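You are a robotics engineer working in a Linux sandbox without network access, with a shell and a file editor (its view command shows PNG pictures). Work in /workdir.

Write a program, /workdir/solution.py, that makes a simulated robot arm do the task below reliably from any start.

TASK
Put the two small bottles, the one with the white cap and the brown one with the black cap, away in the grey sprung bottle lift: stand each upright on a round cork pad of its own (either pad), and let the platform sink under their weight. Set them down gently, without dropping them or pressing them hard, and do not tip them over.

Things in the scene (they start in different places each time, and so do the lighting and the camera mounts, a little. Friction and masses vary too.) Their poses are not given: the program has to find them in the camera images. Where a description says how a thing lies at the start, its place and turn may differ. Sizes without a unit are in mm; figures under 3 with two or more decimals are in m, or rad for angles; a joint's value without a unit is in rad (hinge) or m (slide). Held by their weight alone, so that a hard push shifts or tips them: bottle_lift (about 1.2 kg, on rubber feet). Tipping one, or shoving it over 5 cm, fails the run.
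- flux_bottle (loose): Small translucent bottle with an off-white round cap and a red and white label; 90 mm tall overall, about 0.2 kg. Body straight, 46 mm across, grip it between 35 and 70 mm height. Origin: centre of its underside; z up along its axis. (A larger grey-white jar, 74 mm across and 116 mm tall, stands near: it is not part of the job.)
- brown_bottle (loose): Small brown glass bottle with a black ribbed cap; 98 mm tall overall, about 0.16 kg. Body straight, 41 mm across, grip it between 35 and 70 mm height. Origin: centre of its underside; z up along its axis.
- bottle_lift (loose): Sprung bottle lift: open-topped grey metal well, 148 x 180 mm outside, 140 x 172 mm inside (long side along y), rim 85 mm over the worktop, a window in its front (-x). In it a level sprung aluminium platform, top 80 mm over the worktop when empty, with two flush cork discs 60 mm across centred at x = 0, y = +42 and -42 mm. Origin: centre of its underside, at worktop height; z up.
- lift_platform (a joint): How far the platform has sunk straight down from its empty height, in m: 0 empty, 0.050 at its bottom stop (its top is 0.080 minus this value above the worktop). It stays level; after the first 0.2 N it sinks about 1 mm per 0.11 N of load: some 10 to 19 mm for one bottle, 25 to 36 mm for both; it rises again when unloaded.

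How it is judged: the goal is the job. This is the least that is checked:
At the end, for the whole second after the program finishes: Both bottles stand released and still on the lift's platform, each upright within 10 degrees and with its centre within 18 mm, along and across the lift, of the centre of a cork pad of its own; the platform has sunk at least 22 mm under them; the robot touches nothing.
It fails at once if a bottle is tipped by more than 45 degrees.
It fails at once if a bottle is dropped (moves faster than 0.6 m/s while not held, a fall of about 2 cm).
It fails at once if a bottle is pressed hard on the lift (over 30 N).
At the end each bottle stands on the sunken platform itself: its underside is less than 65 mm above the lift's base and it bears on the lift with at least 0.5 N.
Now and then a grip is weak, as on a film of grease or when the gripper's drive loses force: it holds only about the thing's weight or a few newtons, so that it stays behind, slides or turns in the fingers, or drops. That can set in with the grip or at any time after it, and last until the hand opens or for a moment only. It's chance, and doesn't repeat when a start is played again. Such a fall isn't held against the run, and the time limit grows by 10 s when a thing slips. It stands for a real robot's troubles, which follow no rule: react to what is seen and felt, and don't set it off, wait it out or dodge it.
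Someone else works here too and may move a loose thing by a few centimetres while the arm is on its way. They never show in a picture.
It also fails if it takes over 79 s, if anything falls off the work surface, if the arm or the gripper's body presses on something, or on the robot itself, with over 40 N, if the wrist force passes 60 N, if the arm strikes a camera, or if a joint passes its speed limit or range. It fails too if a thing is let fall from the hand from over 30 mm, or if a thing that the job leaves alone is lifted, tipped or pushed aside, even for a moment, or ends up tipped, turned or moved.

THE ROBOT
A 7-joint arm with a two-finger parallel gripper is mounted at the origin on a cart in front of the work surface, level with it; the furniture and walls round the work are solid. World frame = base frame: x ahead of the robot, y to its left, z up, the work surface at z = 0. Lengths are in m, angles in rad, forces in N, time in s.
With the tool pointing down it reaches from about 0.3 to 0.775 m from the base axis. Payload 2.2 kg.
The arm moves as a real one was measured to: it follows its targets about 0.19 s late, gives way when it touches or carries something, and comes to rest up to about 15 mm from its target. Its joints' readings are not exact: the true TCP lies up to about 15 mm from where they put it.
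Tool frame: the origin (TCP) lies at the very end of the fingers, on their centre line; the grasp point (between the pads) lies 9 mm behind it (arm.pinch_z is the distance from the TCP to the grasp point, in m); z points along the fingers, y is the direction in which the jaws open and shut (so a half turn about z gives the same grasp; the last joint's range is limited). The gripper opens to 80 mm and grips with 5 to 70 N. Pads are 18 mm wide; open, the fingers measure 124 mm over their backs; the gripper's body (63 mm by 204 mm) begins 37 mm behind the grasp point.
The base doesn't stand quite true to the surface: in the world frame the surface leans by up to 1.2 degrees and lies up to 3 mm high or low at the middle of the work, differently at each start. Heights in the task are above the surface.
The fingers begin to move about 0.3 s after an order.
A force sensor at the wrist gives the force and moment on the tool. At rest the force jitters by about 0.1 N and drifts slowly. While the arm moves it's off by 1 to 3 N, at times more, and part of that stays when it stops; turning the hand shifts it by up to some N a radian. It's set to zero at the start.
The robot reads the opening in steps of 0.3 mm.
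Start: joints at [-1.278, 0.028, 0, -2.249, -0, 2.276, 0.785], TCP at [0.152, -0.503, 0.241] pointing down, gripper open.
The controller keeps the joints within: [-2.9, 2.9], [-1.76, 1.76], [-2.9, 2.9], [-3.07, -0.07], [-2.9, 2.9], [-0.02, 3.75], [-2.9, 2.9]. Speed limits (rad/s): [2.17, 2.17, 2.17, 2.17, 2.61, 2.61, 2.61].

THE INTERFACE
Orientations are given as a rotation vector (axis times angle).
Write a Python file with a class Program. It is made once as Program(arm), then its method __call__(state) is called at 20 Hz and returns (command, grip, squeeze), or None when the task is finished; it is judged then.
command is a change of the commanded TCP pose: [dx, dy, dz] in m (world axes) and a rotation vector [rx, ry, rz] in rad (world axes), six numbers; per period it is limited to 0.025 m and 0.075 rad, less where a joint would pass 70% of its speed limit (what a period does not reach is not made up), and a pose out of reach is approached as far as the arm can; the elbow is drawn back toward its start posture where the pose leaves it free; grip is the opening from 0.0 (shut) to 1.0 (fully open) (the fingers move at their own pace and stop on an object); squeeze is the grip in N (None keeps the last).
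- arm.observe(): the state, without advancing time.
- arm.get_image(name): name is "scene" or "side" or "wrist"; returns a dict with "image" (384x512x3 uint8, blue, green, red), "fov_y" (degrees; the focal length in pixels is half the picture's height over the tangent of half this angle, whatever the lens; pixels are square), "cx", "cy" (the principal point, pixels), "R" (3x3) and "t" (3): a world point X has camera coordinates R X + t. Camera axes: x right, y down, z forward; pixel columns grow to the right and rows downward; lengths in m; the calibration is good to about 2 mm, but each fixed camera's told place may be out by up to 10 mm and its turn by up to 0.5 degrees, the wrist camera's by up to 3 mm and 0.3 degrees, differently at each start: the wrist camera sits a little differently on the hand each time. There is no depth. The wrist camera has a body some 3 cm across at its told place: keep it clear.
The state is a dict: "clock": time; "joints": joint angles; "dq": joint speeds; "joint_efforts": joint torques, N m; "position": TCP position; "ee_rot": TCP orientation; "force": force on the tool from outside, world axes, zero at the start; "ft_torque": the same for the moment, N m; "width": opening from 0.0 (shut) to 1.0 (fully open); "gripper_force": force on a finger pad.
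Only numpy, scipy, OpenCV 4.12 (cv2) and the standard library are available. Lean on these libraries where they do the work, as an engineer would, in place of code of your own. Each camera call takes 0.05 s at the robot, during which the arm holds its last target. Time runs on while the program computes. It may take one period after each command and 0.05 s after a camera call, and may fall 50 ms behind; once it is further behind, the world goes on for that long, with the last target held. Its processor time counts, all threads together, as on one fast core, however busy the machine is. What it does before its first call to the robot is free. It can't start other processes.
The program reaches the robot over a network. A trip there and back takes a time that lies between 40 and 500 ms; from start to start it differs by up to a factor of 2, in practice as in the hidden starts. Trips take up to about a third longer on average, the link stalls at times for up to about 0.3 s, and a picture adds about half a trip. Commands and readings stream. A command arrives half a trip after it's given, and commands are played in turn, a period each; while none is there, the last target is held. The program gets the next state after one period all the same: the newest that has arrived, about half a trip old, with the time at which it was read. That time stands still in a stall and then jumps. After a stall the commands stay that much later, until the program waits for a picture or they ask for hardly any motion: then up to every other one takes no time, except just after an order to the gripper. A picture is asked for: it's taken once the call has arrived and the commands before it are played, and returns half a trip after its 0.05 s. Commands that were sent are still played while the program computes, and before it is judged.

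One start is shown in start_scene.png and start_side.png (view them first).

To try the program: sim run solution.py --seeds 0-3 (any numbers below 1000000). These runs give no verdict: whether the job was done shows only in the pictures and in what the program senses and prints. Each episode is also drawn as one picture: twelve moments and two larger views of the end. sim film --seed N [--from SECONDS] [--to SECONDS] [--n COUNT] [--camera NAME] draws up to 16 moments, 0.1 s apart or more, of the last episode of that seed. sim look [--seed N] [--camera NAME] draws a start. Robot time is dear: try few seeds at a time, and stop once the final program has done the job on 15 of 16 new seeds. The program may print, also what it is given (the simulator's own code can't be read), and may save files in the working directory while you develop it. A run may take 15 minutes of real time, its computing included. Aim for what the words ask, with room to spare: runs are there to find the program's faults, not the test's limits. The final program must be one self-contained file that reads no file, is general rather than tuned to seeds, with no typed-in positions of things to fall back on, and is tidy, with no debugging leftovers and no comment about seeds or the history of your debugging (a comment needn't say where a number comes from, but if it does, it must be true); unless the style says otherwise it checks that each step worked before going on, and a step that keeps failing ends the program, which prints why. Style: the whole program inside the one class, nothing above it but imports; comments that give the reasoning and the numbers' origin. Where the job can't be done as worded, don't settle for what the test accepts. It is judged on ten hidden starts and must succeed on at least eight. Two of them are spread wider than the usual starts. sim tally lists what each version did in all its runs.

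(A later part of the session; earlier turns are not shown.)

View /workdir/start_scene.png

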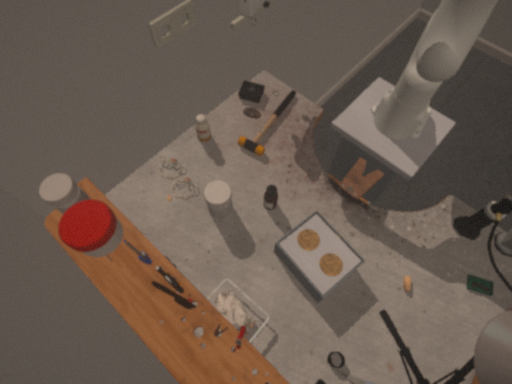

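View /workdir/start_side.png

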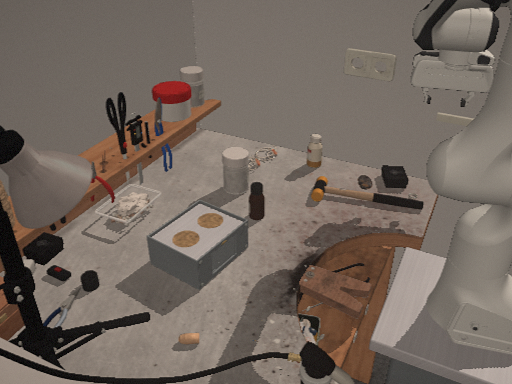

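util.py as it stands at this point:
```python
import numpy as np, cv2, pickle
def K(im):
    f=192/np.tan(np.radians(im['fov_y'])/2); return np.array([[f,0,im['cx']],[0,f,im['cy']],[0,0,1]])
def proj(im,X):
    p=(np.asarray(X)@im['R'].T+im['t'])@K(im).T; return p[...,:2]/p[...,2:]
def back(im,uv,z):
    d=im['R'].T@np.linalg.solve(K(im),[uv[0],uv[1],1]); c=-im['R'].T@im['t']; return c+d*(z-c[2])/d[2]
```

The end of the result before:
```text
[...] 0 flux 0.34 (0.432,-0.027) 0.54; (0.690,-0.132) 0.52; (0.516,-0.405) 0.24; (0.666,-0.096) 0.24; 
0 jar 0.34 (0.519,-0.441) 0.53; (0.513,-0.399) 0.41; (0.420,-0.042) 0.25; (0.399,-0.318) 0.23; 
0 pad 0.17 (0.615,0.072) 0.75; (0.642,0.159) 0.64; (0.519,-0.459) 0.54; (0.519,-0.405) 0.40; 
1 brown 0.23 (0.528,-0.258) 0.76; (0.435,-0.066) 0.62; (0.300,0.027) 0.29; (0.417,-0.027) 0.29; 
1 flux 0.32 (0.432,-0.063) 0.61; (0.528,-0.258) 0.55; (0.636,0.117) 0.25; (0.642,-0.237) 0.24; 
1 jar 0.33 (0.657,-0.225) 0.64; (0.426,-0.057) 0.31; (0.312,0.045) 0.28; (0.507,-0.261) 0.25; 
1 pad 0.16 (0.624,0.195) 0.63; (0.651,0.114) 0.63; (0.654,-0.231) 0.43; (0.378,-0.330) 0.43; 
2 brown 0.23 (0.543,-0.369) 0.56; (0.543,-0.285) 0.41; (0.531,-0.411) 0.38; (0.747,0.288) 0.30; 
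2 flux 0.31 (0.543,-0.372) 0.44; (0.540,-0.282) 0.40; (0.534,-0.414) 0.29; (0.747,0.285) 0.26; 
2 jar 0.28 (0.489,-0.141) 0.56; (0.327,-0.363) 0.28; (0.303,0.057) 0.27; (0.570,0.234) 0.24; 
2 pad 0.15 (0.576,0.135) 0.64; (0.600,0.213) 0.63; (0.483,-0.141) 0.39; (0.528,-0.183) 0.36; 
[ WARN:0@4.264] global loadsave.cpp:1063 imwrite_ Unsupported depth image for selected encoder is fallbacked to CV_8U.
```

```bash
cd /workdir; python3 -c "
from util import *
np.set_printoptions(precision=3,suppress=True)
st,d=pickle.load(open('data/p0.pkl','rb'))
def tri(a,b):
  P=[K(d[n])@np.c_[d[n]['R'],d[n]['t']] for n in ('scene','side')]
  X=cv2.triangulatePoints(P[0],P[1],np.array(a,float)/2,(np.array(b,float)-[0,768])/2).ravel(); X=X[:3]/X[3]; return X,proj(d['scene'],X)*2-a
print('shelf corner',tri((160,412),(433,990)))
print('red lid',tri((175,503),(335,965)))
print('blue pliers',tri((300,566),(310,1035)))
print('scissors',tri((325,615),(222,985)))
print('socket',tri((318,88),(725,912)))
for z in (.12,.15): print([back(d['scene'],np.array(u)/2,z) for u in ((160,412),(420,640),(575,765))])
for z in (.25,.3,.35,.4): print('lamp',back(d['side'],(80,175),z),back(d['scene'],(500,345),z))
"
```

View /workdir/pics/film_4_0.png

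```text
shelf corner (array([ 0.859, -0.506,  0.095]), array([0.684, 5.892]))
red lid (array([ 0.922, -0.326,  0.194]), array([0.847, 5.939]))
blue pliers (array([ 0.882, -0.194,  0.138]), array([0.203, 1.238]))
scissors (array([ 0.911, -0.077,  0.26 ]), array([ 4.554, 23.389]))
socket (array([ 0.397, -0.622,  0.263]), array([0.254, 8.571]))
[array([ 0.855, -0.495,  0.12 ]), array([ 0.856, -0.038,  0.12 ]), array([0.849, 0.167, 0.12 ])]
[array([ 0.856, -0.471,  0.15 ]), array([ 0.857, -0.032,  0.15 ]), array([0.85 , 0.164, 0.15 ])]
lamp [0.749 0.221 0.25 ] [0.574 0.422 0.25 ]
lamp [0.677 0.282 0.3  ] [0.598 0.397 0.3  ]
lamp [0.606 0.343 0.35 ] [0.622 0.372 0.35 ]
lamp [0.534 0.405 0.4  ] [0.647 0.348 0.4  ]
```

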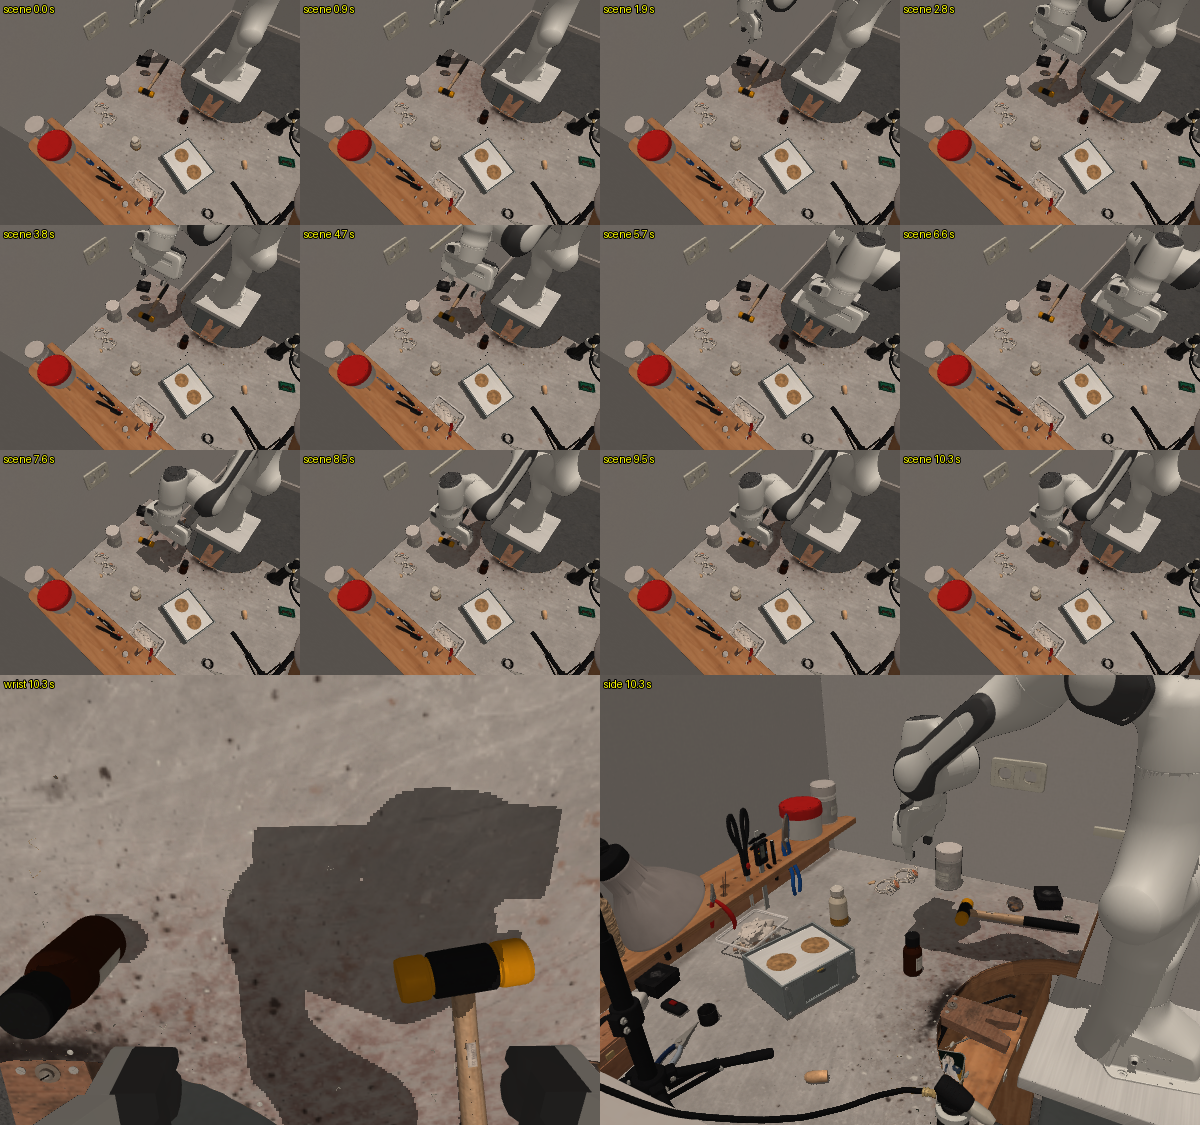

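```bash
cd /workdir; python3 -c "
from util import *
np.set_printoptions(precision=3,suppress=True)
st,d=pickle.load(open('data/p0.pkl','rb'))
o=[]
for i in range(3):
  D=pickle.load(open(f'data/s{i}.pkl','rb'))[1]
  for k,sl in ((0,np.s_[256:,384:]),(1,np.s_[115:243,:128])):
    o.append(cv2.resize((255*(D[k][1]['image'][sl]/255.)**.6).astype(np.uint8),None,fx=4,fy=4))
cv2.imwrite('a.png',np.vstack([np.hstack(o[0::2]),np.hstack(o[1::2])]))
"
```

View /workdir/a.png

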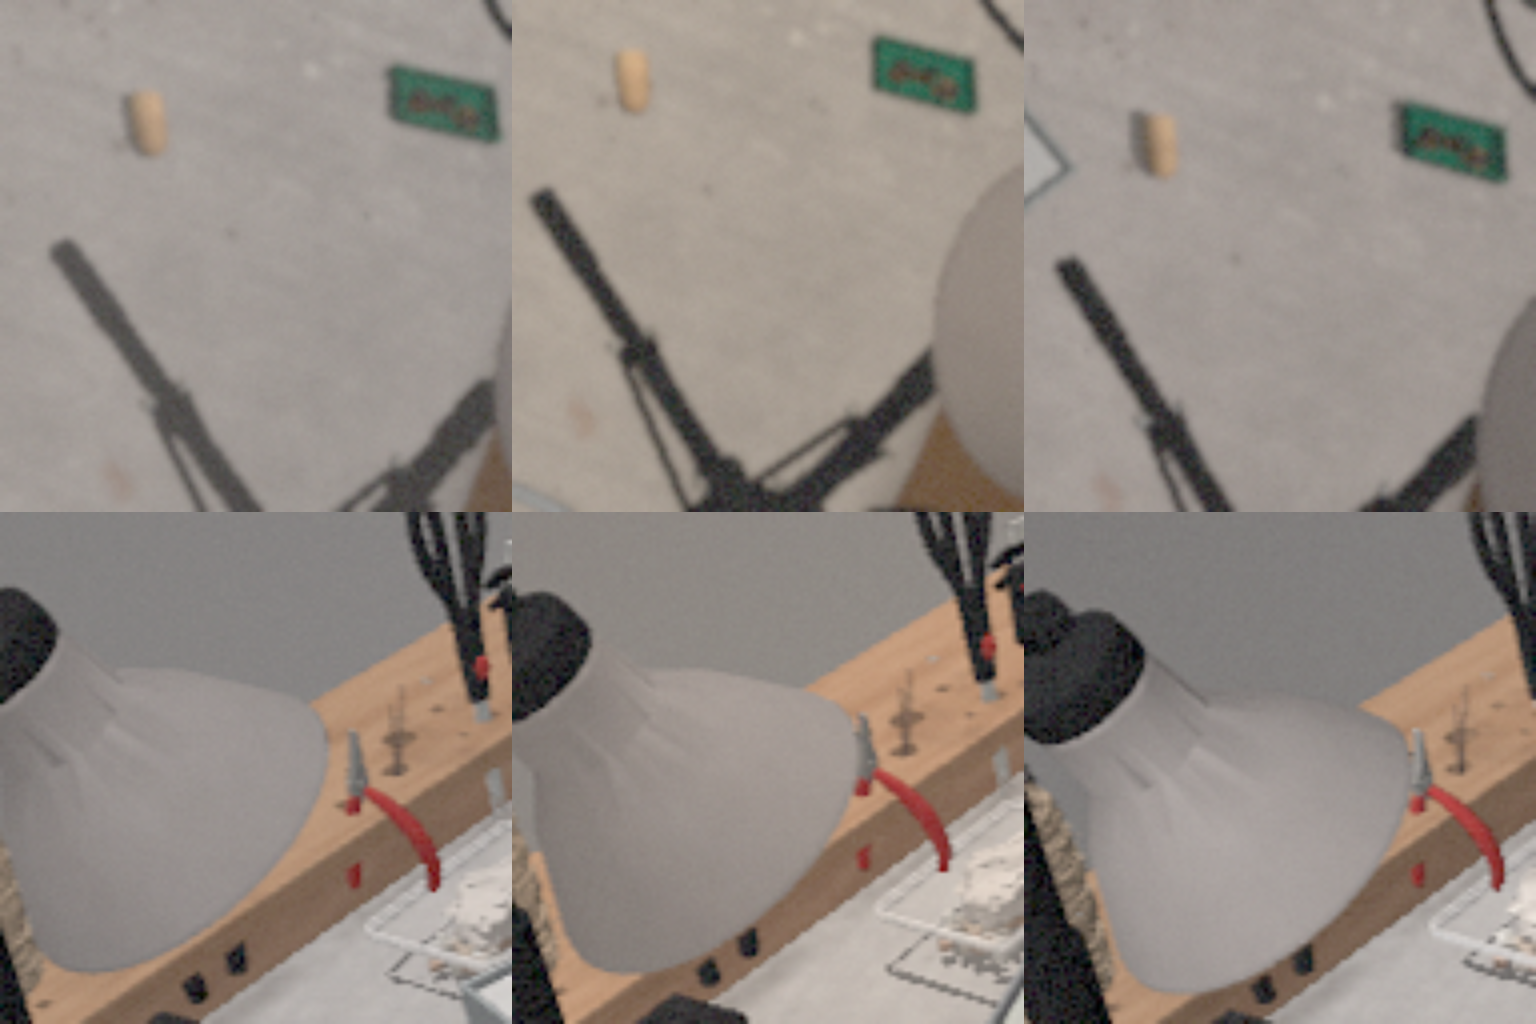

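```bash
cd /workdir; cat > solution.py <<'E'
from types import SimpleNamespace

import cv2
import numpy as np
from scipy.optimize import least_squares
from scipy.spatial.transform import Rotation


class Program:
    """Stands the two small bottles on the cork pads of the sprung lift."""

    class Failed(Exception):
        """A step did not work; the bottle is looked for again and the step retried."""

    class Slipped(Exception):
        """The jaws moved while they held a bottle."""

    SHAPES = {
        "brown": dict(height=0.098, radius=0.0205, grasp=0.068, weight=1.57,
                      drums=[(0.0205, 0.0, 0.066), (0.015, 0.076, 0.097)],
                      rings=[(0.0205, 0.0, 1), (0.0205, 0.066, -1), (0.015, 0.076, 1), (0.015, 0.097, -1)]),
        "flux": dict(height=0.090, radius=0.023, grasp=0.061, weight=1.96,
                     drums=[(0.023, 0.0, 0.062), (0.017, 0.076, 0.088)],
                     rings=[(0.023, 0.0, 1), (0.023, 0.016, 1), (0.023, 0.062, 0), (0.017, 0.088, 0)]),
        "jar": dict(height=0.116, radius=0.037,
                    drums=[(0.036, 0.0, 0.100), (0.037, 0.100, 0.116)],
                    rings=[(0.036, 0.0, 1), (0.037, 0.116, 0)]),
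        "pad": dict(drums=[(0.030, 0.080, 0.080)], rings=[(0.030, 0.080, 0)]),
    }
    BOTTLES = ("brown", "flux")
    RIM, PLATFORM, PAD_OFFSET = 0.085, 0.080, 0.042
    PERIOD, OPENING = 0.05, 0.080
    UP = np.array([0.0, 0.0, 1.0])

    def __init__(self, arm):
        cv2.setNumThreads(1)
        self.arm = arm
        self.state = None
        self.grip, self.squeeze = 1.0, 30.0
        self.things = {}
        self.placed = {}
        self.lift = None
        self.held_width = None
        self.trim = np.zeros(6)
        self.steps = self._job()

    def __call__(self, state):
        self.state = state
        command = next(self.steps, None)
        return None if command is None else (command, self.grip, self.squeeze)

    def _say(self, text):
        print(f"{self.state['clock']:5.1f} s: {text}")

    # ------------------------------------------------------------------ the job

    def _job(self):
        self.goal = self.sent = self._tcp()
        yield from self._survey()
        for name in self.BOTTLES:
            for _ in range(4):
                try:
                    yield from self._pick(name)
                    yield from self._place(name)
                    break
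                except (self.Failed, self.Slipped) as trouble:
                    self._say(f"{name}: {trouble}")
                    self.held_width = None
                    yield from self._wait(0.6)
                    for cam in ("wrist", "side"):
                        self._view(cam)
                    return
        self._say("both bottles stand on their pads")

    def _survey(self):
        yield from self._move(np.array([0.52, -0.20, 0.50]), self._down(0.0, 0.36), speed=0.35)
        yield from self._wait(0.4)
        views = [self._view(name) for name in ("wrist", "scene", "side")]
        cells, pads = self._vote(views, "pad", 0.0)
        self.lift = self._pair_pads(cells, pads)
        free = self._from_lift(cells) > 0.01
        for name in ("brown", "flux", "jar"):
            _, score = self._vote(views, name, 0.0)
            best = np.argmax(np.where(free, score, 0))
            self.things[name] = cells[best]
            free &= np.linalg.norm(cells - cells[best], axis=1) > 0.05
            self._say(f"{name} at {cells[best].round(3)} {score[best]:.2f}")

    def _pick(self, name):
        shape = self.SHAPES[name]
        base = self.things[name]
        reach = (shape["grasp"] - self.arm.pinch_z) * self.UP
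        hover = 0.135 * self.UP
        turn = self._down(self._best_yaw(name, base + reach))
        yield from self._move(base + hover, turn, speed=0.3)
        for _ in range(4):
            yield from self._settle(0.006, 0.8)
            base, score = self._locate(self._view("wrist"), name, base, 0.06, 0.018)
            self._say(f"hover {base.round(4)} {score:.2f}")
            if score < 0.35:
                raise self.Failed("not seen under the hand")
            self.things[name] = base
            if np.linalg.norm((base - self._tcp()[0])[:2]) < 0.02:
                break
            turn = self._down(self._best_yaw(name, base + reach))
            yield from self._move(base + hover, turn)
        yield from self._move(base + (shape["height"] + 0.008) * self.UP, turn, speed=0.1)
        yield from self._settle(0.003, 0.8)
        base, score = self._locate(self._view("wrist"), name, base, 0.009, 0.006)
        self._say(f"near {base.round(4)} {score:.2f}")
        yield from self._move(base + reach, turn, speed=0.06, guard=8.0)
        yield from self._settle(0.002, 1.0)
        base, score = self._locate(self._view("wrist"), name, base, 0.009, 0.006)
        self._say(f"down {base.round(4)} {score:.2f}")
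        self.things[name] = base
        yield from self._jaws(0.0)
        width = self.state["width"] * self.OPENING
        self._say(f"width {width:.4f} force {self.state['gripper_force']:.1f}")
        if abs(width - 2 * shape["radius"]) > 0.005:
            raise self.Failed(f"the jaws shut to {width * 1000:.0f} mm")
        self.held_width = width
        self.hang = base - self._tcp()[0]

    def _place(self, name):
        shape = self.SHAPES[name]
        start = self.things[name]
        sides = [s for s in (1, -1) if s not in self.placed.values()]
        other = [self.things[n] for n in self.BOTTLES if n != name][0]
        side = max(sides, key=lambda s: np.linalg.norm(self._pad(s) - other))
        pad = self._pad(side)
        load = sum(self.SHAPES[n]["weight"] for n in self.placed)
        sink = self._sink(load + shape["weight"])
        clear = self._carry_height(name, start, pad)
        yield from self._move(np.r_[self.goal[0][:2], clear - self.hang[2]], self.goal[1], speed=0.12)
        turn = self._down(self._best_yaw(name, pad - sink * self.UP + (shape["grasp"] - 0.009) * self.UP))
        yield from self._move(np.r_[pad[:2], clear - self.hang[2]], turn, speed=0.18)
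        yield from self._settle(0.006, 0.8)
        view = self._view("wrist")
        tcp = self._tcp()[0]
        base, score = self._locate(view, name, tcp + self.hang[2] * self.UP, 0.009, 0.009)
        self._say(f"hang {(base - tcp).round(4)} was {self.hang.round(4)} {score:.2f}")
        self.hang = base - tcp
        self.lift, score = self._locate_lift(view, self._sink(load), name, base)
        self._say(f"lift {self.lift.round(4)} {score:.2f}")
        if score < 0.25:
            raise self.Failed("lift not seen")
        pad = self._pad(side)
        yield from self._move(pad + 0.012 * self.UP - self.hang, turn, speed=0.08, guard=8.0)
        yield from self._move(pad - sink * self.UP - self.hang, turn, speed=0.035, guard=8.0)
        yield from self._settle(0.003, 0.6)
        self._view("wrist")
        self.held_width = None
        yield from self._jaws(1.0)
        self.placed[name] = side
        base = pad - sink * self.UP
        yield from self._move(np.r_[self.goal[0][:2], base[2] + 0.135], turn, speed=0.12)
        yield from self._wait(0.3)
        view = self._view("wrist")
        base, score = self._locate(view, name, base, 0.03, 0.018)
        self.things[name] = base
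        self._say(f"placed {(base - pad).round(4)} {score:.2f}")

    # ------------------------------------------------------------------ planning

    @staticmethod
    def _sink(load):
        return max(load - 0.2, 0.0) / 110.0

    @staticmethod
    def _down(yaw, tilt=0.0):
        return Rotation.from_euler("ZY", [yaw, -tilt]) * Rotation.from_rotvec([np.pi, 0, 0])

    @staticmethod
    def _lift_points(lift, points):
        return Rotation.from_rotvec([0, 0, lift[3]]).apply(points) + lift[:3]

    def _pad(self, side):
        return self._lift_points(self.lift, [0.0, side * self.PAD_OFFSET, self.PLATFORM])

    def _from_lift(self, points):
        local = Rotation.from_rotvec([0, 0, -self.lift[3]]).apply(points - self.lift[:3])
        return np.max(np.abs(local[..., :2]) - [0.074, 0.090], axis=-1)

    def _carry_height(self, name, start, end):
        height = self.lift[2] + self.RIM + 0.030
        path = np.linspace(start[:2], end[:2], 60)
        for other, base in self.things.items():
            if other != name:
                shape = self.SHAPES[other]
                gap = np.linalg.norm(path - base[:2], axis=1).min() - shape["radius"]
                if gap < 0.055:
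                    height = max(height, base[2] + shape["height"] + 0.020)
                elif gap < 0.125:
                    height = max(height, base[2] + shape["height"] + 0.020 - (0.05 if gap < 0.08 else 0.095))
        return height

    def _best_yaw(self, name, tcp):
        posts = [(*base[:2], self.SHAPES[n]["radius"], base[2] + self.SHAPES[n]["height"])
                 for n, base in self.things.items() if n != name]
        posts += [(x, y, 0.0, z) for x, y, z in self._lift_points(self.lift, self._rim(0.074, 0.090, 0.02)[0])]
        posts = np.array(posts)
        # centre x, half x, half y, underside over the TCP, weight
        parts = [(0.0, 0.011, 0.062, 0.0, 1.0), (0.0, 0.032, 0.102, 0.046, 1.0),
                 (0.070, 0.028, 0.028, 0.070, 1.0), (0.055, 0.025, 0.015, 0.0, 0.05)]
        now = self._yaw()
        bearing = np.arctan2(tcp[1], tcp[0])
        yaws = bearing + np.radians(np.arange(-105, 166, 5))
        costs = []
        for yaw in yaws:
            spin = Rotation.from_rotvec([0, 0, yaw]).as_matrix()[:2, :2]
            local = (posts[:, :2] - tcp[:2]) @ spin
            cost = 0.03 * abs(yaw - now) + 0.01 * abs(yaw - bearing - 0.7)
            for x, half_x, half_y, under, weight in parts:
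                gap = np.linalg.norm(np.maximum(np.abs(local - [x, 0]) - [half_x, half_y], 0), axis=1) - posts[:, 2]
                gap = np.maximum(gap, 2 * (tcp[2] + under - posts[:, 3]))
                corners = self._grid([x - half_x, x + half_x], [-half_y, half_y]) @ spin.T + tcp[:2]
                room = min((corners - [0.0, -0.61]).min(), ([0.85, 0.35] - corners).min())
                cost += weight * (max(0.0, 1 - min(gap.min(), room) / 0.04)) ** 2
            costs.append(cost)
        return yaws[np.argmin(costs)]

    # ------------------------------------------------------------------ motion

    def _tcp(self):
        return np.array(self.state["position"]), Rotation.from_rotvec(self.state["ee_rot"])

    def _yaw(self):
        x = self.goal[1].apply([1.0, 0, 0])
        bearing = np.arctan2(self.goal[0][1], self.goal[0][0]) + 0.5
        return bearing + (np.arctan2(x[1], x[0]) - bearing + np.pi) % (2 * np.pi) - np.pi

    def _error(self):
        position, turn = self._tcp()
        return np.r_[self.goal[0] - position, (self.goal[1] * turn.inv()).as_rotvec()]

    def _tick(self):
        if self.held_width is not None and abs(self.state["width"] * self.OPENING - self.held_width) > 0.0015:
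            raise self.Slipped("slipped")
        position = self.goal[0] + self.trim[:3]
        turn = Rotation.from_rotvec(self.trim[3:]) * self.goal[1]
        command = np.r_[position - self.sent[0], (turn * self.sent[1].inv()).as_rotvec()]
        self.sent = position, turn
        yield command

    def _wait(self, seconds):
        for _ in range(round(seconds / self.PERIOD)):
            yield from self._tick()

    def _correct(self, error):
        limit = np.array([0.02] * 3 + [0.05] * 3)
        self.trim = np.clip(self.trim + 1.6 * self.PERIOD * error, -limit, limit)

    def _move(self, position, turn, speed=0.2, guard=20.0):
        start, start_turn, start_yaw = *self.goal, self._yaw()
        self.goal = position, turn
        spin = self._yaw() - start_yaw
        rest = ((Rotation.from_rotvec(spin * self.UP) * start_turn).inv() * turn).as_rotvec()
        way = position - start
        length = np.linalg.norm(way)
        seconds = max(length / speed, np.hypot(spin, np.linalg.norm(rest)) / 0.9, np.sqrt(length / 0.12), 0.2)
        count = int(np.ceil(seconds / self.PERIOD))
        force = np.array(self.state["force"])
        for i in range(1, count + 1):
            u = (i / count) ** 2 * (3 - 2 * i / count)
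            self.goal = start + u * way, Rotation.from_rotvec(u * spin * self.UP) * start_turn * Rotation.from_rotvec(u * rest)
            if speed < 0.09 and length > 0.01 and abs(spin) < 0.02:
                error = self._error()
                error[:3] -= way * (error[:3] @ way) / length ** 2
                self._correct(error)
            if np.linalg.norm(self.state["force"] - force) > guard:
                raise self.Failed("the hand met something")
            yield from self._tick()

    def _settle(self, tolerance, patience):
        yield from self._wait(0.35)
        for _ in range(round(patience / self.PERIOD)):
            error = self._error()
            if np.linalg.norm(error[:3]) < tolerance and np.linalg.norm(error[3:]) < 6 * tolerance:
                break
            self._correct(error)
            yield from self._tick()

    def _jaws(self, grip):
        self.grip = grip
        widths = []
        for _ in range(50):
            yield from self._tick()
            widths.append(self.state["width"])
            if grip > 0.5 and widths[-1] > grip - 0.04:
                return
            if grip < 0.5 and len(widths) > 12 and np.ptp(widths[-4:]) < 0.005 and self.state["gripper_force"] > 0.5 * self.squeeze:
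                return

    # ------------------------------------------------------------------ vision

    def _view(self, name):
        shot = self.arm.get_image(name)
        self.state = self.arm.observe()
        return self._prepare(shot, name, self.state)

    def _prepare(self, shot, name, state):
        image = shot["image"]
        focal = image.shape[0] / 2 / np.tan(np.radians(shot["fov_y"]) / 2)
        lens = np.array([[focal, 0, shot["cx"]], [0, focal, shot["cy"]], [0, 0, 1]])
        view = SimpleNamespace(matrix=lens @ np.c_[shot["R"], shot["t"]], eye=-np.array(shot["R"]).T @ shot["t"])
        mix = np.array([[1 / 3, 1 / 3, 1 / 3], [-0.8, 0, 0.8], [0.4, -0.8, 0.4]], np.float32)
        view.colour = cv2.transform(cv2.GaussianBlur(image.astype(np.float32), (0, 0), 0.9), mix)
        gain = 1 / (cv2.blur(view.colour[..., 0], (19, 19)) + 30)[..., None]
        gx = cv2.Sobel(view.colour, -1, 1, 0, scale=1 / 8) * gain
        gy = cv2.Sobel(view.colour, -1, 0, 1, scale=1 / 8) * gain
        total = np.ones((1, 3), np.float32)
        xx, yy, xy = (cv2.transform(product, total) for product in (gx * gx, gy * gy, gx * gy))
        view.tensor = cv2.merge([xx, yy, xy])
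        view.field = cv2.merge([xx - yy, 2 * xy]) / (xx + yy + 0.015 ** 2)[..., None]
        view.open = np.ones(image.shape[:2], np.uint8)
        if name == "wrist":
            turn = Rotation.from_rotvec(state["ee_rot"])
            half = state["width"] * self.OPENING / 2
            for side in (-1, 1):
                finger = self._grid([-0.012, 0.012], side * np.array([half - 0.002, half + 0.022]), [-0.04, 0.002])
                self._hide(view, turn.apply(finger) + state["position"])
        return view

    def _hide(self, view, points):
        hull = cv2.convexHull(self._project(view, points).round().astype(np.int32))
        for layer in (view.open, view.field, view.tensor):
            cv2.fillConvexPoly(layer, hull, 0)

    @staticmethod
    def _grid(*axes):
        return np.stack(np.meshgrid(*axes, indexing="ij"), -1).reshape(-1, len(axes))

    @staticmethod
    def _project(view, points):
        h = points @ view.matrix[:, :3].T + view.matrix[:, 3]
        return h[..., :2] / h[..., 2:]

    @staticmethod
    def _ring(radius, z, angles):
        cos, sin = np.cos(angles), np.sin(angles)
        return np.c_[radius * cos, radius * sin, np.full(len(cos), z)], np.c_[-sin, cos, 0 * cos]

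    def _rim(self, half_x, half_y, step):
        along_x = self._grid(np.arange(-half_x, half_x, step), [-half_y, half_y], [self.RIM])
        along_y = self._grid([-half_x, half_x], np.arange(-half_y, half_y, step), [self.RIM])
        return np.vstack([along_x, along_y]), np.repeat(np.eye(3)[:2], [len(along_x), len(along_y)], axis=0)

    def _outline(self, name, eye, step):
        shape = self.SHAPES[name]
        away, bearing = np.hypot(eye[0], eye[1]), np.arctan2(eye[1], eye[0])
        pieces = []
        for radius, z, side in shape["rings"]:
            angles = np.arange(0, 2 * np.pi, step / radius)
            pieces.append(self._ring(radius, z, angles[side * (away * np.cos(angles - bearing) - radius) >= 0]))
        for radius, low, high in shape["drums"]:
            if away > radius:
                count = int((high - low) * away / np.linalg.norm(eye) / step)
                flanks = self._ring(radius, 0.0, bearing + np.array([-1, 1]) * np.arccos(radius / away))[0]
                for z in np.linspace(low, high, count + 2)[1:-1]:
                    pieces.append((flanks + z * self.UP, np.array([self.UP, self.UP])))
        points, tangents = (np.vstack(part) for part in zip(*pieces))
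        radius, low, high = shape["drums"][-1]
        seen = np.ones(len(points), bool)
        for z in np.linspace(low, high, 4):
            crossing = points[:, :2] + (eye - points)[:, :2] * (z - points[:, 2:]) / (eye[2] - points[:, 2:])
            seen &= (points[:, 2] >= low) | (np.linalg.norm(crossing, axis=1) > radius + 0.0005)
        return points[seen], tangents[seen]

    def _normals(self, view, points, tangents):
        pixels = self._project(view, points)
        along = self._project(view, points + 1e-4 * tangents) - pixels
        along /= np.linalg.norm(along, axis=1, keepdims=True)
        return pixels, np.c_[-along[:, 1], along[:, 0]]

    def _sample(self, view, layer, points, shifts):
        h = (points @ view.matrix[:, :3].T + view.matrix[:, 3]).astype(np.float32)
        s = (shifts @ view.matrix[:, :3].T).astype(np.float32)
        depth = h[:, 2] + s[:, 2:]
        return cv2.remap(layer, (h[:, 0] + s[:, :1]) / depth, (h[:, 1] + s[:, 1:2]) / depth, cv2.INTER_LINEAR)

    def _match(self, view, field, points, tangents, shifts):
        nx, ny = self._normals(view, points, tangents)[1].T
        wanted = np.c_[nx * nx - ny * ny, 2 * nx * ny].astype(np.float32).ravel()
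        return self._sample(view, field, points, shifts).reshape(len(shifts), -1) @ wanted / len(points)

    def _score(self, view, points, tangents):
        still = np.zeros((1, 3))
        seen = self._sample(view, view.open, points, still).mean()
        return float(self._match(view, view.field, points, tangents, still)[0] / max(seen, 0.5))

    def _vote(self, views, name, z):
        step, tile, rows, columns = 0.003, 30, 6, 10
        cells = self._grid(0.28 + step * np.arange(rows * tile), -0.54 + step * np.arange(columns * tile), [z])
        cells = cells.reshape(rows * tile, columns * tile, 3)
        total = 0
        for view in views:
            grey = np.ascontiguousarray(view.colour[..., 0])
            bench = np.median(self._sample(view, grey, np.zeros((1, 3)), cells[40:120:4, 60:200:4].reshape(-1, 3)))
            score = np.zeros(cells.shape[:2], np.float32)
            for i, j in np.ndindex(rows, columns):
                block = np.s_[i * tile:(i + 1) * tile, j * tile:(j + 1) * tile]
                shifts = cells[block].reshape(-1, 3)
                middle = shifts.mean(axis=0)
                points, tangents = self._outline(name, view.eye - middle, 0.006)
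                match = self._match(view, view.field, points + middle, tangents, shifts - middle)
                if name in self.BOTTLES:
                    cap = self._sample(view, grey, np.array([[0, 0, self.SHAPES[name]["height"] - 0.003]]), shifts)[:, 0]
                    match *= np.where((cap < 0.55 * bench) == (name == "brown"), 1.0, 0.4)
                score[block] = match.reshape(tile, tile)
            total = total + cv2.dilate(score, np.ones((9, 9), np.uint8))
        return cells.reshape(-1, 3), cv2.GaussianBlur(total / len(views), (0, 0), 2).ravel()

    def _pair_pads(self, cells, score):
        score, peaks = score.copy(), []
        for _ in range(8):
            best = np.argmax(score)
            peaks.append((score[best], cells[best]))
            score[np.linalg.norm(cells - cells[best], axis=1) < 0.05] = 0
        pairs = [(min(sa, sb) - 10 * max(abs(np.linalg.norm(a - b) - 2 * self.PAD_OFFSET) - 0.008, 0), a, b)
                 for sa, a in peaks for sb, b in peaks if a[1] > b[1]]
        merit, a, b = max(pairs, key=lambda pair: pair[0])
        self._say(f"pads {a.round(3)} {b.round(3)} {merit:.2f}")
        return np.r_[(a + b) / 2, np.arctan2(b[0] - a[0], a[1] - b[1])]

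    def _snap(self, view, model, pose):
        for reach in (4.0, 2.5, 2.0):
            pixels, normals = self._normals(view, *model(pose))
            offsets = np.arange(-reach, reach + 0.01, 0.25)
            probes = (pixels[:, None] + offsets[:, None] * normals[:, None]).astype(np.float32)
            xx, yy, xy = cv2.split(cv2.remap(view.tensor, probes, None, cv2.INTER_CUBIC))
            nx, ny = normals[:, :1], normals[:, 1:]
            energy = xx * nx * nx + yy * ny * ny + 2 * xy * nx * ny
            rows, peak = np.arange(len(pixels)), energy.argmax(axis=1)
            good = (peak > 0) & (peak < len(offsets) - 1) & \
                   (energy[rows, peak] > np.maximum(0.012 ** 2, 0.75 * (xx + yy)[rows, peak]))
            if good.sum() < 12:
                break
            edges, start = probes[rows, peak], pose

            def misfit(x):
                across = ((self._project(view, model(x)[0]) - edges) * normals).sum(axis=1)
                return np.r_[across[good], 100 * (x - start)]
            pose = least_squares(misfit, pose, loss="cauchy", f_scale=0.5, x_scale=0.001, max_nfev=12).x
        return pose

    def _locate(self, view, name, guess, span, depth):
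        wide = cv2.GaussianBlur(view.field, (0, 0), 2.0)
        base = guess
        for field, across, up, step in ((wide, span, depth, 0.002), (view.field, 0.004, 0.006, 0.001)):
            points, tangents = self._outline(name, view.eye - base, 0.004)
            flat = np.arange(-across, across + 1e-6, step)
            shifts = self._grid(flat, flat, np.arange(-up, up + 1e-6, 3 * step))
            base = base + shifts[np.argmax(self._match(view, field, points + base, tangents, shifts))]
        points, tangents = self._outline(name, view.eye - base, 0.002)
        base = self._snap(view, lambda x: (points + x, tangents), base)
        return base, self._score(view, points + base, tangents)

    def _locate_lift(self, view, sink, name, base):
        shape = self.SHAPES[name]
        circle = np.linspace(0, 2 * np.pi, 16)
        self._hide(view, base + np.vstack([self._ring(shape["radius"] + 0.002, z, circle)[0] for z in (-0.002, 0.075)]))
        ring, around = self._ring(0.030, self.PLATFORM - sink, np.linspace(0, 2 * np.pi, 60, endpoint=False))
        pieces = [(ring + [0, side * self.PAD_OFFSET, 0], around) for side in (-1, 1)]
        pieces += [self._rim(0.074, 0.090, 0.010), self._rim(0.070, 0.086, 0.010)]
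        points, tangents = (np.vstack(part) for part in zip(*pieces))

        def model(pose):
            return self._lift_points(pose, points), self._lift_points(np.r_[0, 0, 0, pose[3]], tangents)
        wide = cv2.GaussianBlur(view.field, (0, 0), 2.5)
        pose = self.lift
        for field, across, up, swing, step in ((wide, 0.054, 0.009, 0.25, 0.003), (view.field, 0.005, 0.009, 0.05, 0.001)):
            flat = np.arange(-across, across + 1e-6, step)
            shifts = self._grid(flat, flat, np.arange(-up, up + 1e-6, 3 * step))
            yaws = np.arange(-swing, swing + 1e-6, step / 0.08)
            scores = np.array([self._match(view, field, *model(pose + [0, 0, 0, yaw]), shifts) for yaw in yaws])
            i, j = np.unravel_index(scores.argmax(), scores.shape)
            pose = pose + np.r_[shifts[j], yaws[i]]
        pose = self._snap(view, model, pose)
        return pose, self._score(view, *model(pose))
E
cat > devtail.py <<'E'

import pickle as _pk, os as _os
_Base=Program
class Program(_Base):
    def __init__(s,arm):
        super().__init__(arm); s.log=[]; s.shots=[]; s.fits=[]
        s.fn=f"data/r{len([f for f in _os.listdir('data') if f[0]=='r'])}.pkl"; s.dump(); print(s.fn)
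    def dump(s): _pk.dump((s.log,s.shots,s.fits),open(s.fn,'wb'))
    def __call__(s,st):
        try: r=super().__call__(st)
        except Exception:
            s.dump(); raise
        s.log.append((st,s.goal[0].copy(),s.goal[1].as_rotvec(),s.trim.copy(),s.grip))
        if r is None or (len(s.log)%20==0): s.dump() if r is None else _pk.dump(s.log[-200:],open(s.fn.replace('/r','/l'),'wb'))
        return r
    def _prepare(s,shot,name,state):
        v=super()._prepare(shot,name,state); v.k=len(s.shots); s.shots.append((name,shot,state)); s.dump(); return v
    def _locate(s,v,*a,**k):
        r=super()._locate(v,*a,**k); s.fits.append((v.k,'b',a,r)); return r
    def _locate_lift(s,v,*a,**k):
        l=s.lift.copy(); r=super()._locate_lift(v,*a,**k); s.fits.append((v.k,'l',(l,)+a,r)); return r
E
cat > go.sh <<'E'
cat solution.py devtail.py > dev.py; sim run dev.py --seeds $1
E
sh go.sh 0-1
```

```text
seed 0: ran (37.14 s, 1.75 s of it while the program computed)
  peaks (forces smoothed over 0.04 s; joint_speed as a share of its limit): {'wrist_N': 2.84, 'joint_speed': 0.55}
  printed:
    data/r0.pkl
      3.1 s: pads [0.643 0.15  0.   ] [0.616 0.066 0.   ] 0.72
      3.1 s: brown at [ 0.433 -0.03   0.   ] 0.66
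      3.1 s: flux at [ 0.691 -0.138  0.   ] 0.53
      3.1 s: jar at [ 0.52  -0.444  0.   ] 0.53
      6.3 s: hover [ 0.4442 -0.0327  0.0084] 0.82
      7.9 s: near [ 0.4439 -0.0323  0.0081] 0.78
      9.3 s: down [ 0.4438 -0.031   0.0074] 0.70
     10.3 s: width 0.0402 force 30.0
     13.3 s: hang [-0.0017  0.0011 -0.0607] was [-0.0006  0.0016 -0.0602] 0.80
     13.3 s: lift [ 0.642   0.1029  0.013  -0.3302] 0.93
     18.1 s: placed [ 0.0024 -0.0045 -0.013 ] 0.73
     20.3 s: hover [ 0.6935 -0.1436  0.0077] 0.66
     22.1 s: near [ 0.6934 -0.1424  0.0085] 0.65
     23.4 s: down [ 0.6937 -0.1406  0.0104] 0.75
     24.5 s: width 0.0443 force 29.9
     30.0 s: hang [-0.0002 -0.0023 -0.0486] was [-0.      0.002  -0.0512] 0.74
     30.0 s: lift [ 0.6419  0.1025  0.0106 -0.3308] 0.80
     35.7 s: placed [ 0.0008 -0.002  -0.0302] 0.52
     35.7 s: both bottles stand on their pads
seed 1: ran (36.76 s, 1.75 s of it while the program computed)
  peaks (forces smoothed over 0.04 s; joint_speed as a share of its limit): {'wrist_N': 2.67, 'joint_speed': 0.56}
  printed:
    data/r1.pkl
      3.1 s: pads [0.625 0.195 0.   ] [0.649 0.102 0.   ] 0.59
      3.1 s: brown at [ 0.529 -0.261  0.   ] 0.71
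      3.1 s: flux at [ 0.436 -0.069  0.   ] 0.55
      3.1 s: jar at [ 0.655 -0.231  0.   ] 0.64
      7.1 s: hover [ 0.5308 -0.2646  0.0072] 0.83
      8.8 s: near [ 0.531  -0.2639  0.0066] 0.82
     10.1 s: down [ 0.5316 -0.262   0.0058] 0.76
     11.1 s: width 0.0402 force 30.0
     15.3 s: hang [ 0.0035  0.0025 -0.0597] was [-0.0005  0.002  -0.0606] 0.71
     15.3 s: lift [0.6476 0.1469 0.0035 0.3266] 0.88
     19.8 s: placed [ 0.0013 -0.0044 -0.0093] 0.80
     22.8 s: hover [ 0.4431 -0.0654  0.0143] 0.57
     24.7 s: near [ 0.4432 -0.0656  0.0167] 0.59
     26.0 s: down [ 0.4429 -0.0607  0.0067] 0.63
     27.1 s: width 0.0443 force 30.0
     30.4 s: hang [ 0.0021  0.0048 -0.0589] was [-0.001   0.0053 -0.0621] 0.64
     30.4 s: lift [0.6452 0.1455 0.0029 0.3191] 0.81
     35.3 s: placed [-0.0003 -0.0029 -0.0281] 0.58
     35.3 s: both bottles stand on their pads
seed 0 drawn, picture: /workdir/pics/film_6_0.png
seed 1 drawn, picture: /workdir/pics/film_6_1.png
2 run
```

```bash
cd /workdir; cat > show.py <<'E'
import sys,pickle,numpy as np,cv2
from solution import Program
from types import SimpleNamespace as NS
def overlay(P,shots,f):
    k,kind,a,r=f; name,shot,st=shots[k]; v=P._prepare(shot,name,st); I=(255*(shot['image']/255.)**.7).astype(np.uint8)
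    if kind=='b': pts=P._outline(a[0],v.eye-r[0],.003)[0]+r[0]
    else:
        ring=P._ring(.03,.08-a[1],np.linspace(0,6.28,40))[0]
        pts=P._lift_points(r[0],np.vstack([ring+[0,.042,0],ring-[0,.042,0],P._rim(.074,.09,.01)[0],P._rim(.07,.086,.01)[0]]))
    for u in P._project(v,pts): cv2.circle(I,tuple(int(x) for x in u.round()),1,(0,255,0),-1)
    cv2.putText(I,f"{st['clock']:.1f} {r[1]:.2f}",(5,15),0,.5,(0,255,255)); return I
def tile(o,n=4):
    o+= [o[0]*0]*(-len(o)%n); cv2.imwrite('a.png',np.vstack([np.hstack(o[i:i+n]) for i in range(0,len(o),n)]))
if __name__=='__main__':
    P=Program(NS(pinch_z=.0088)); log,shots,fits=pickle.load(open(f'data/r{sys.argv[1]}.pkl','rb'))
    tile([overlay(P,shots,f) for f in fits][-16:])
E
python3 show.py 1
```

View /workdir/a.png

View /workdir/pics/film_6_1.png

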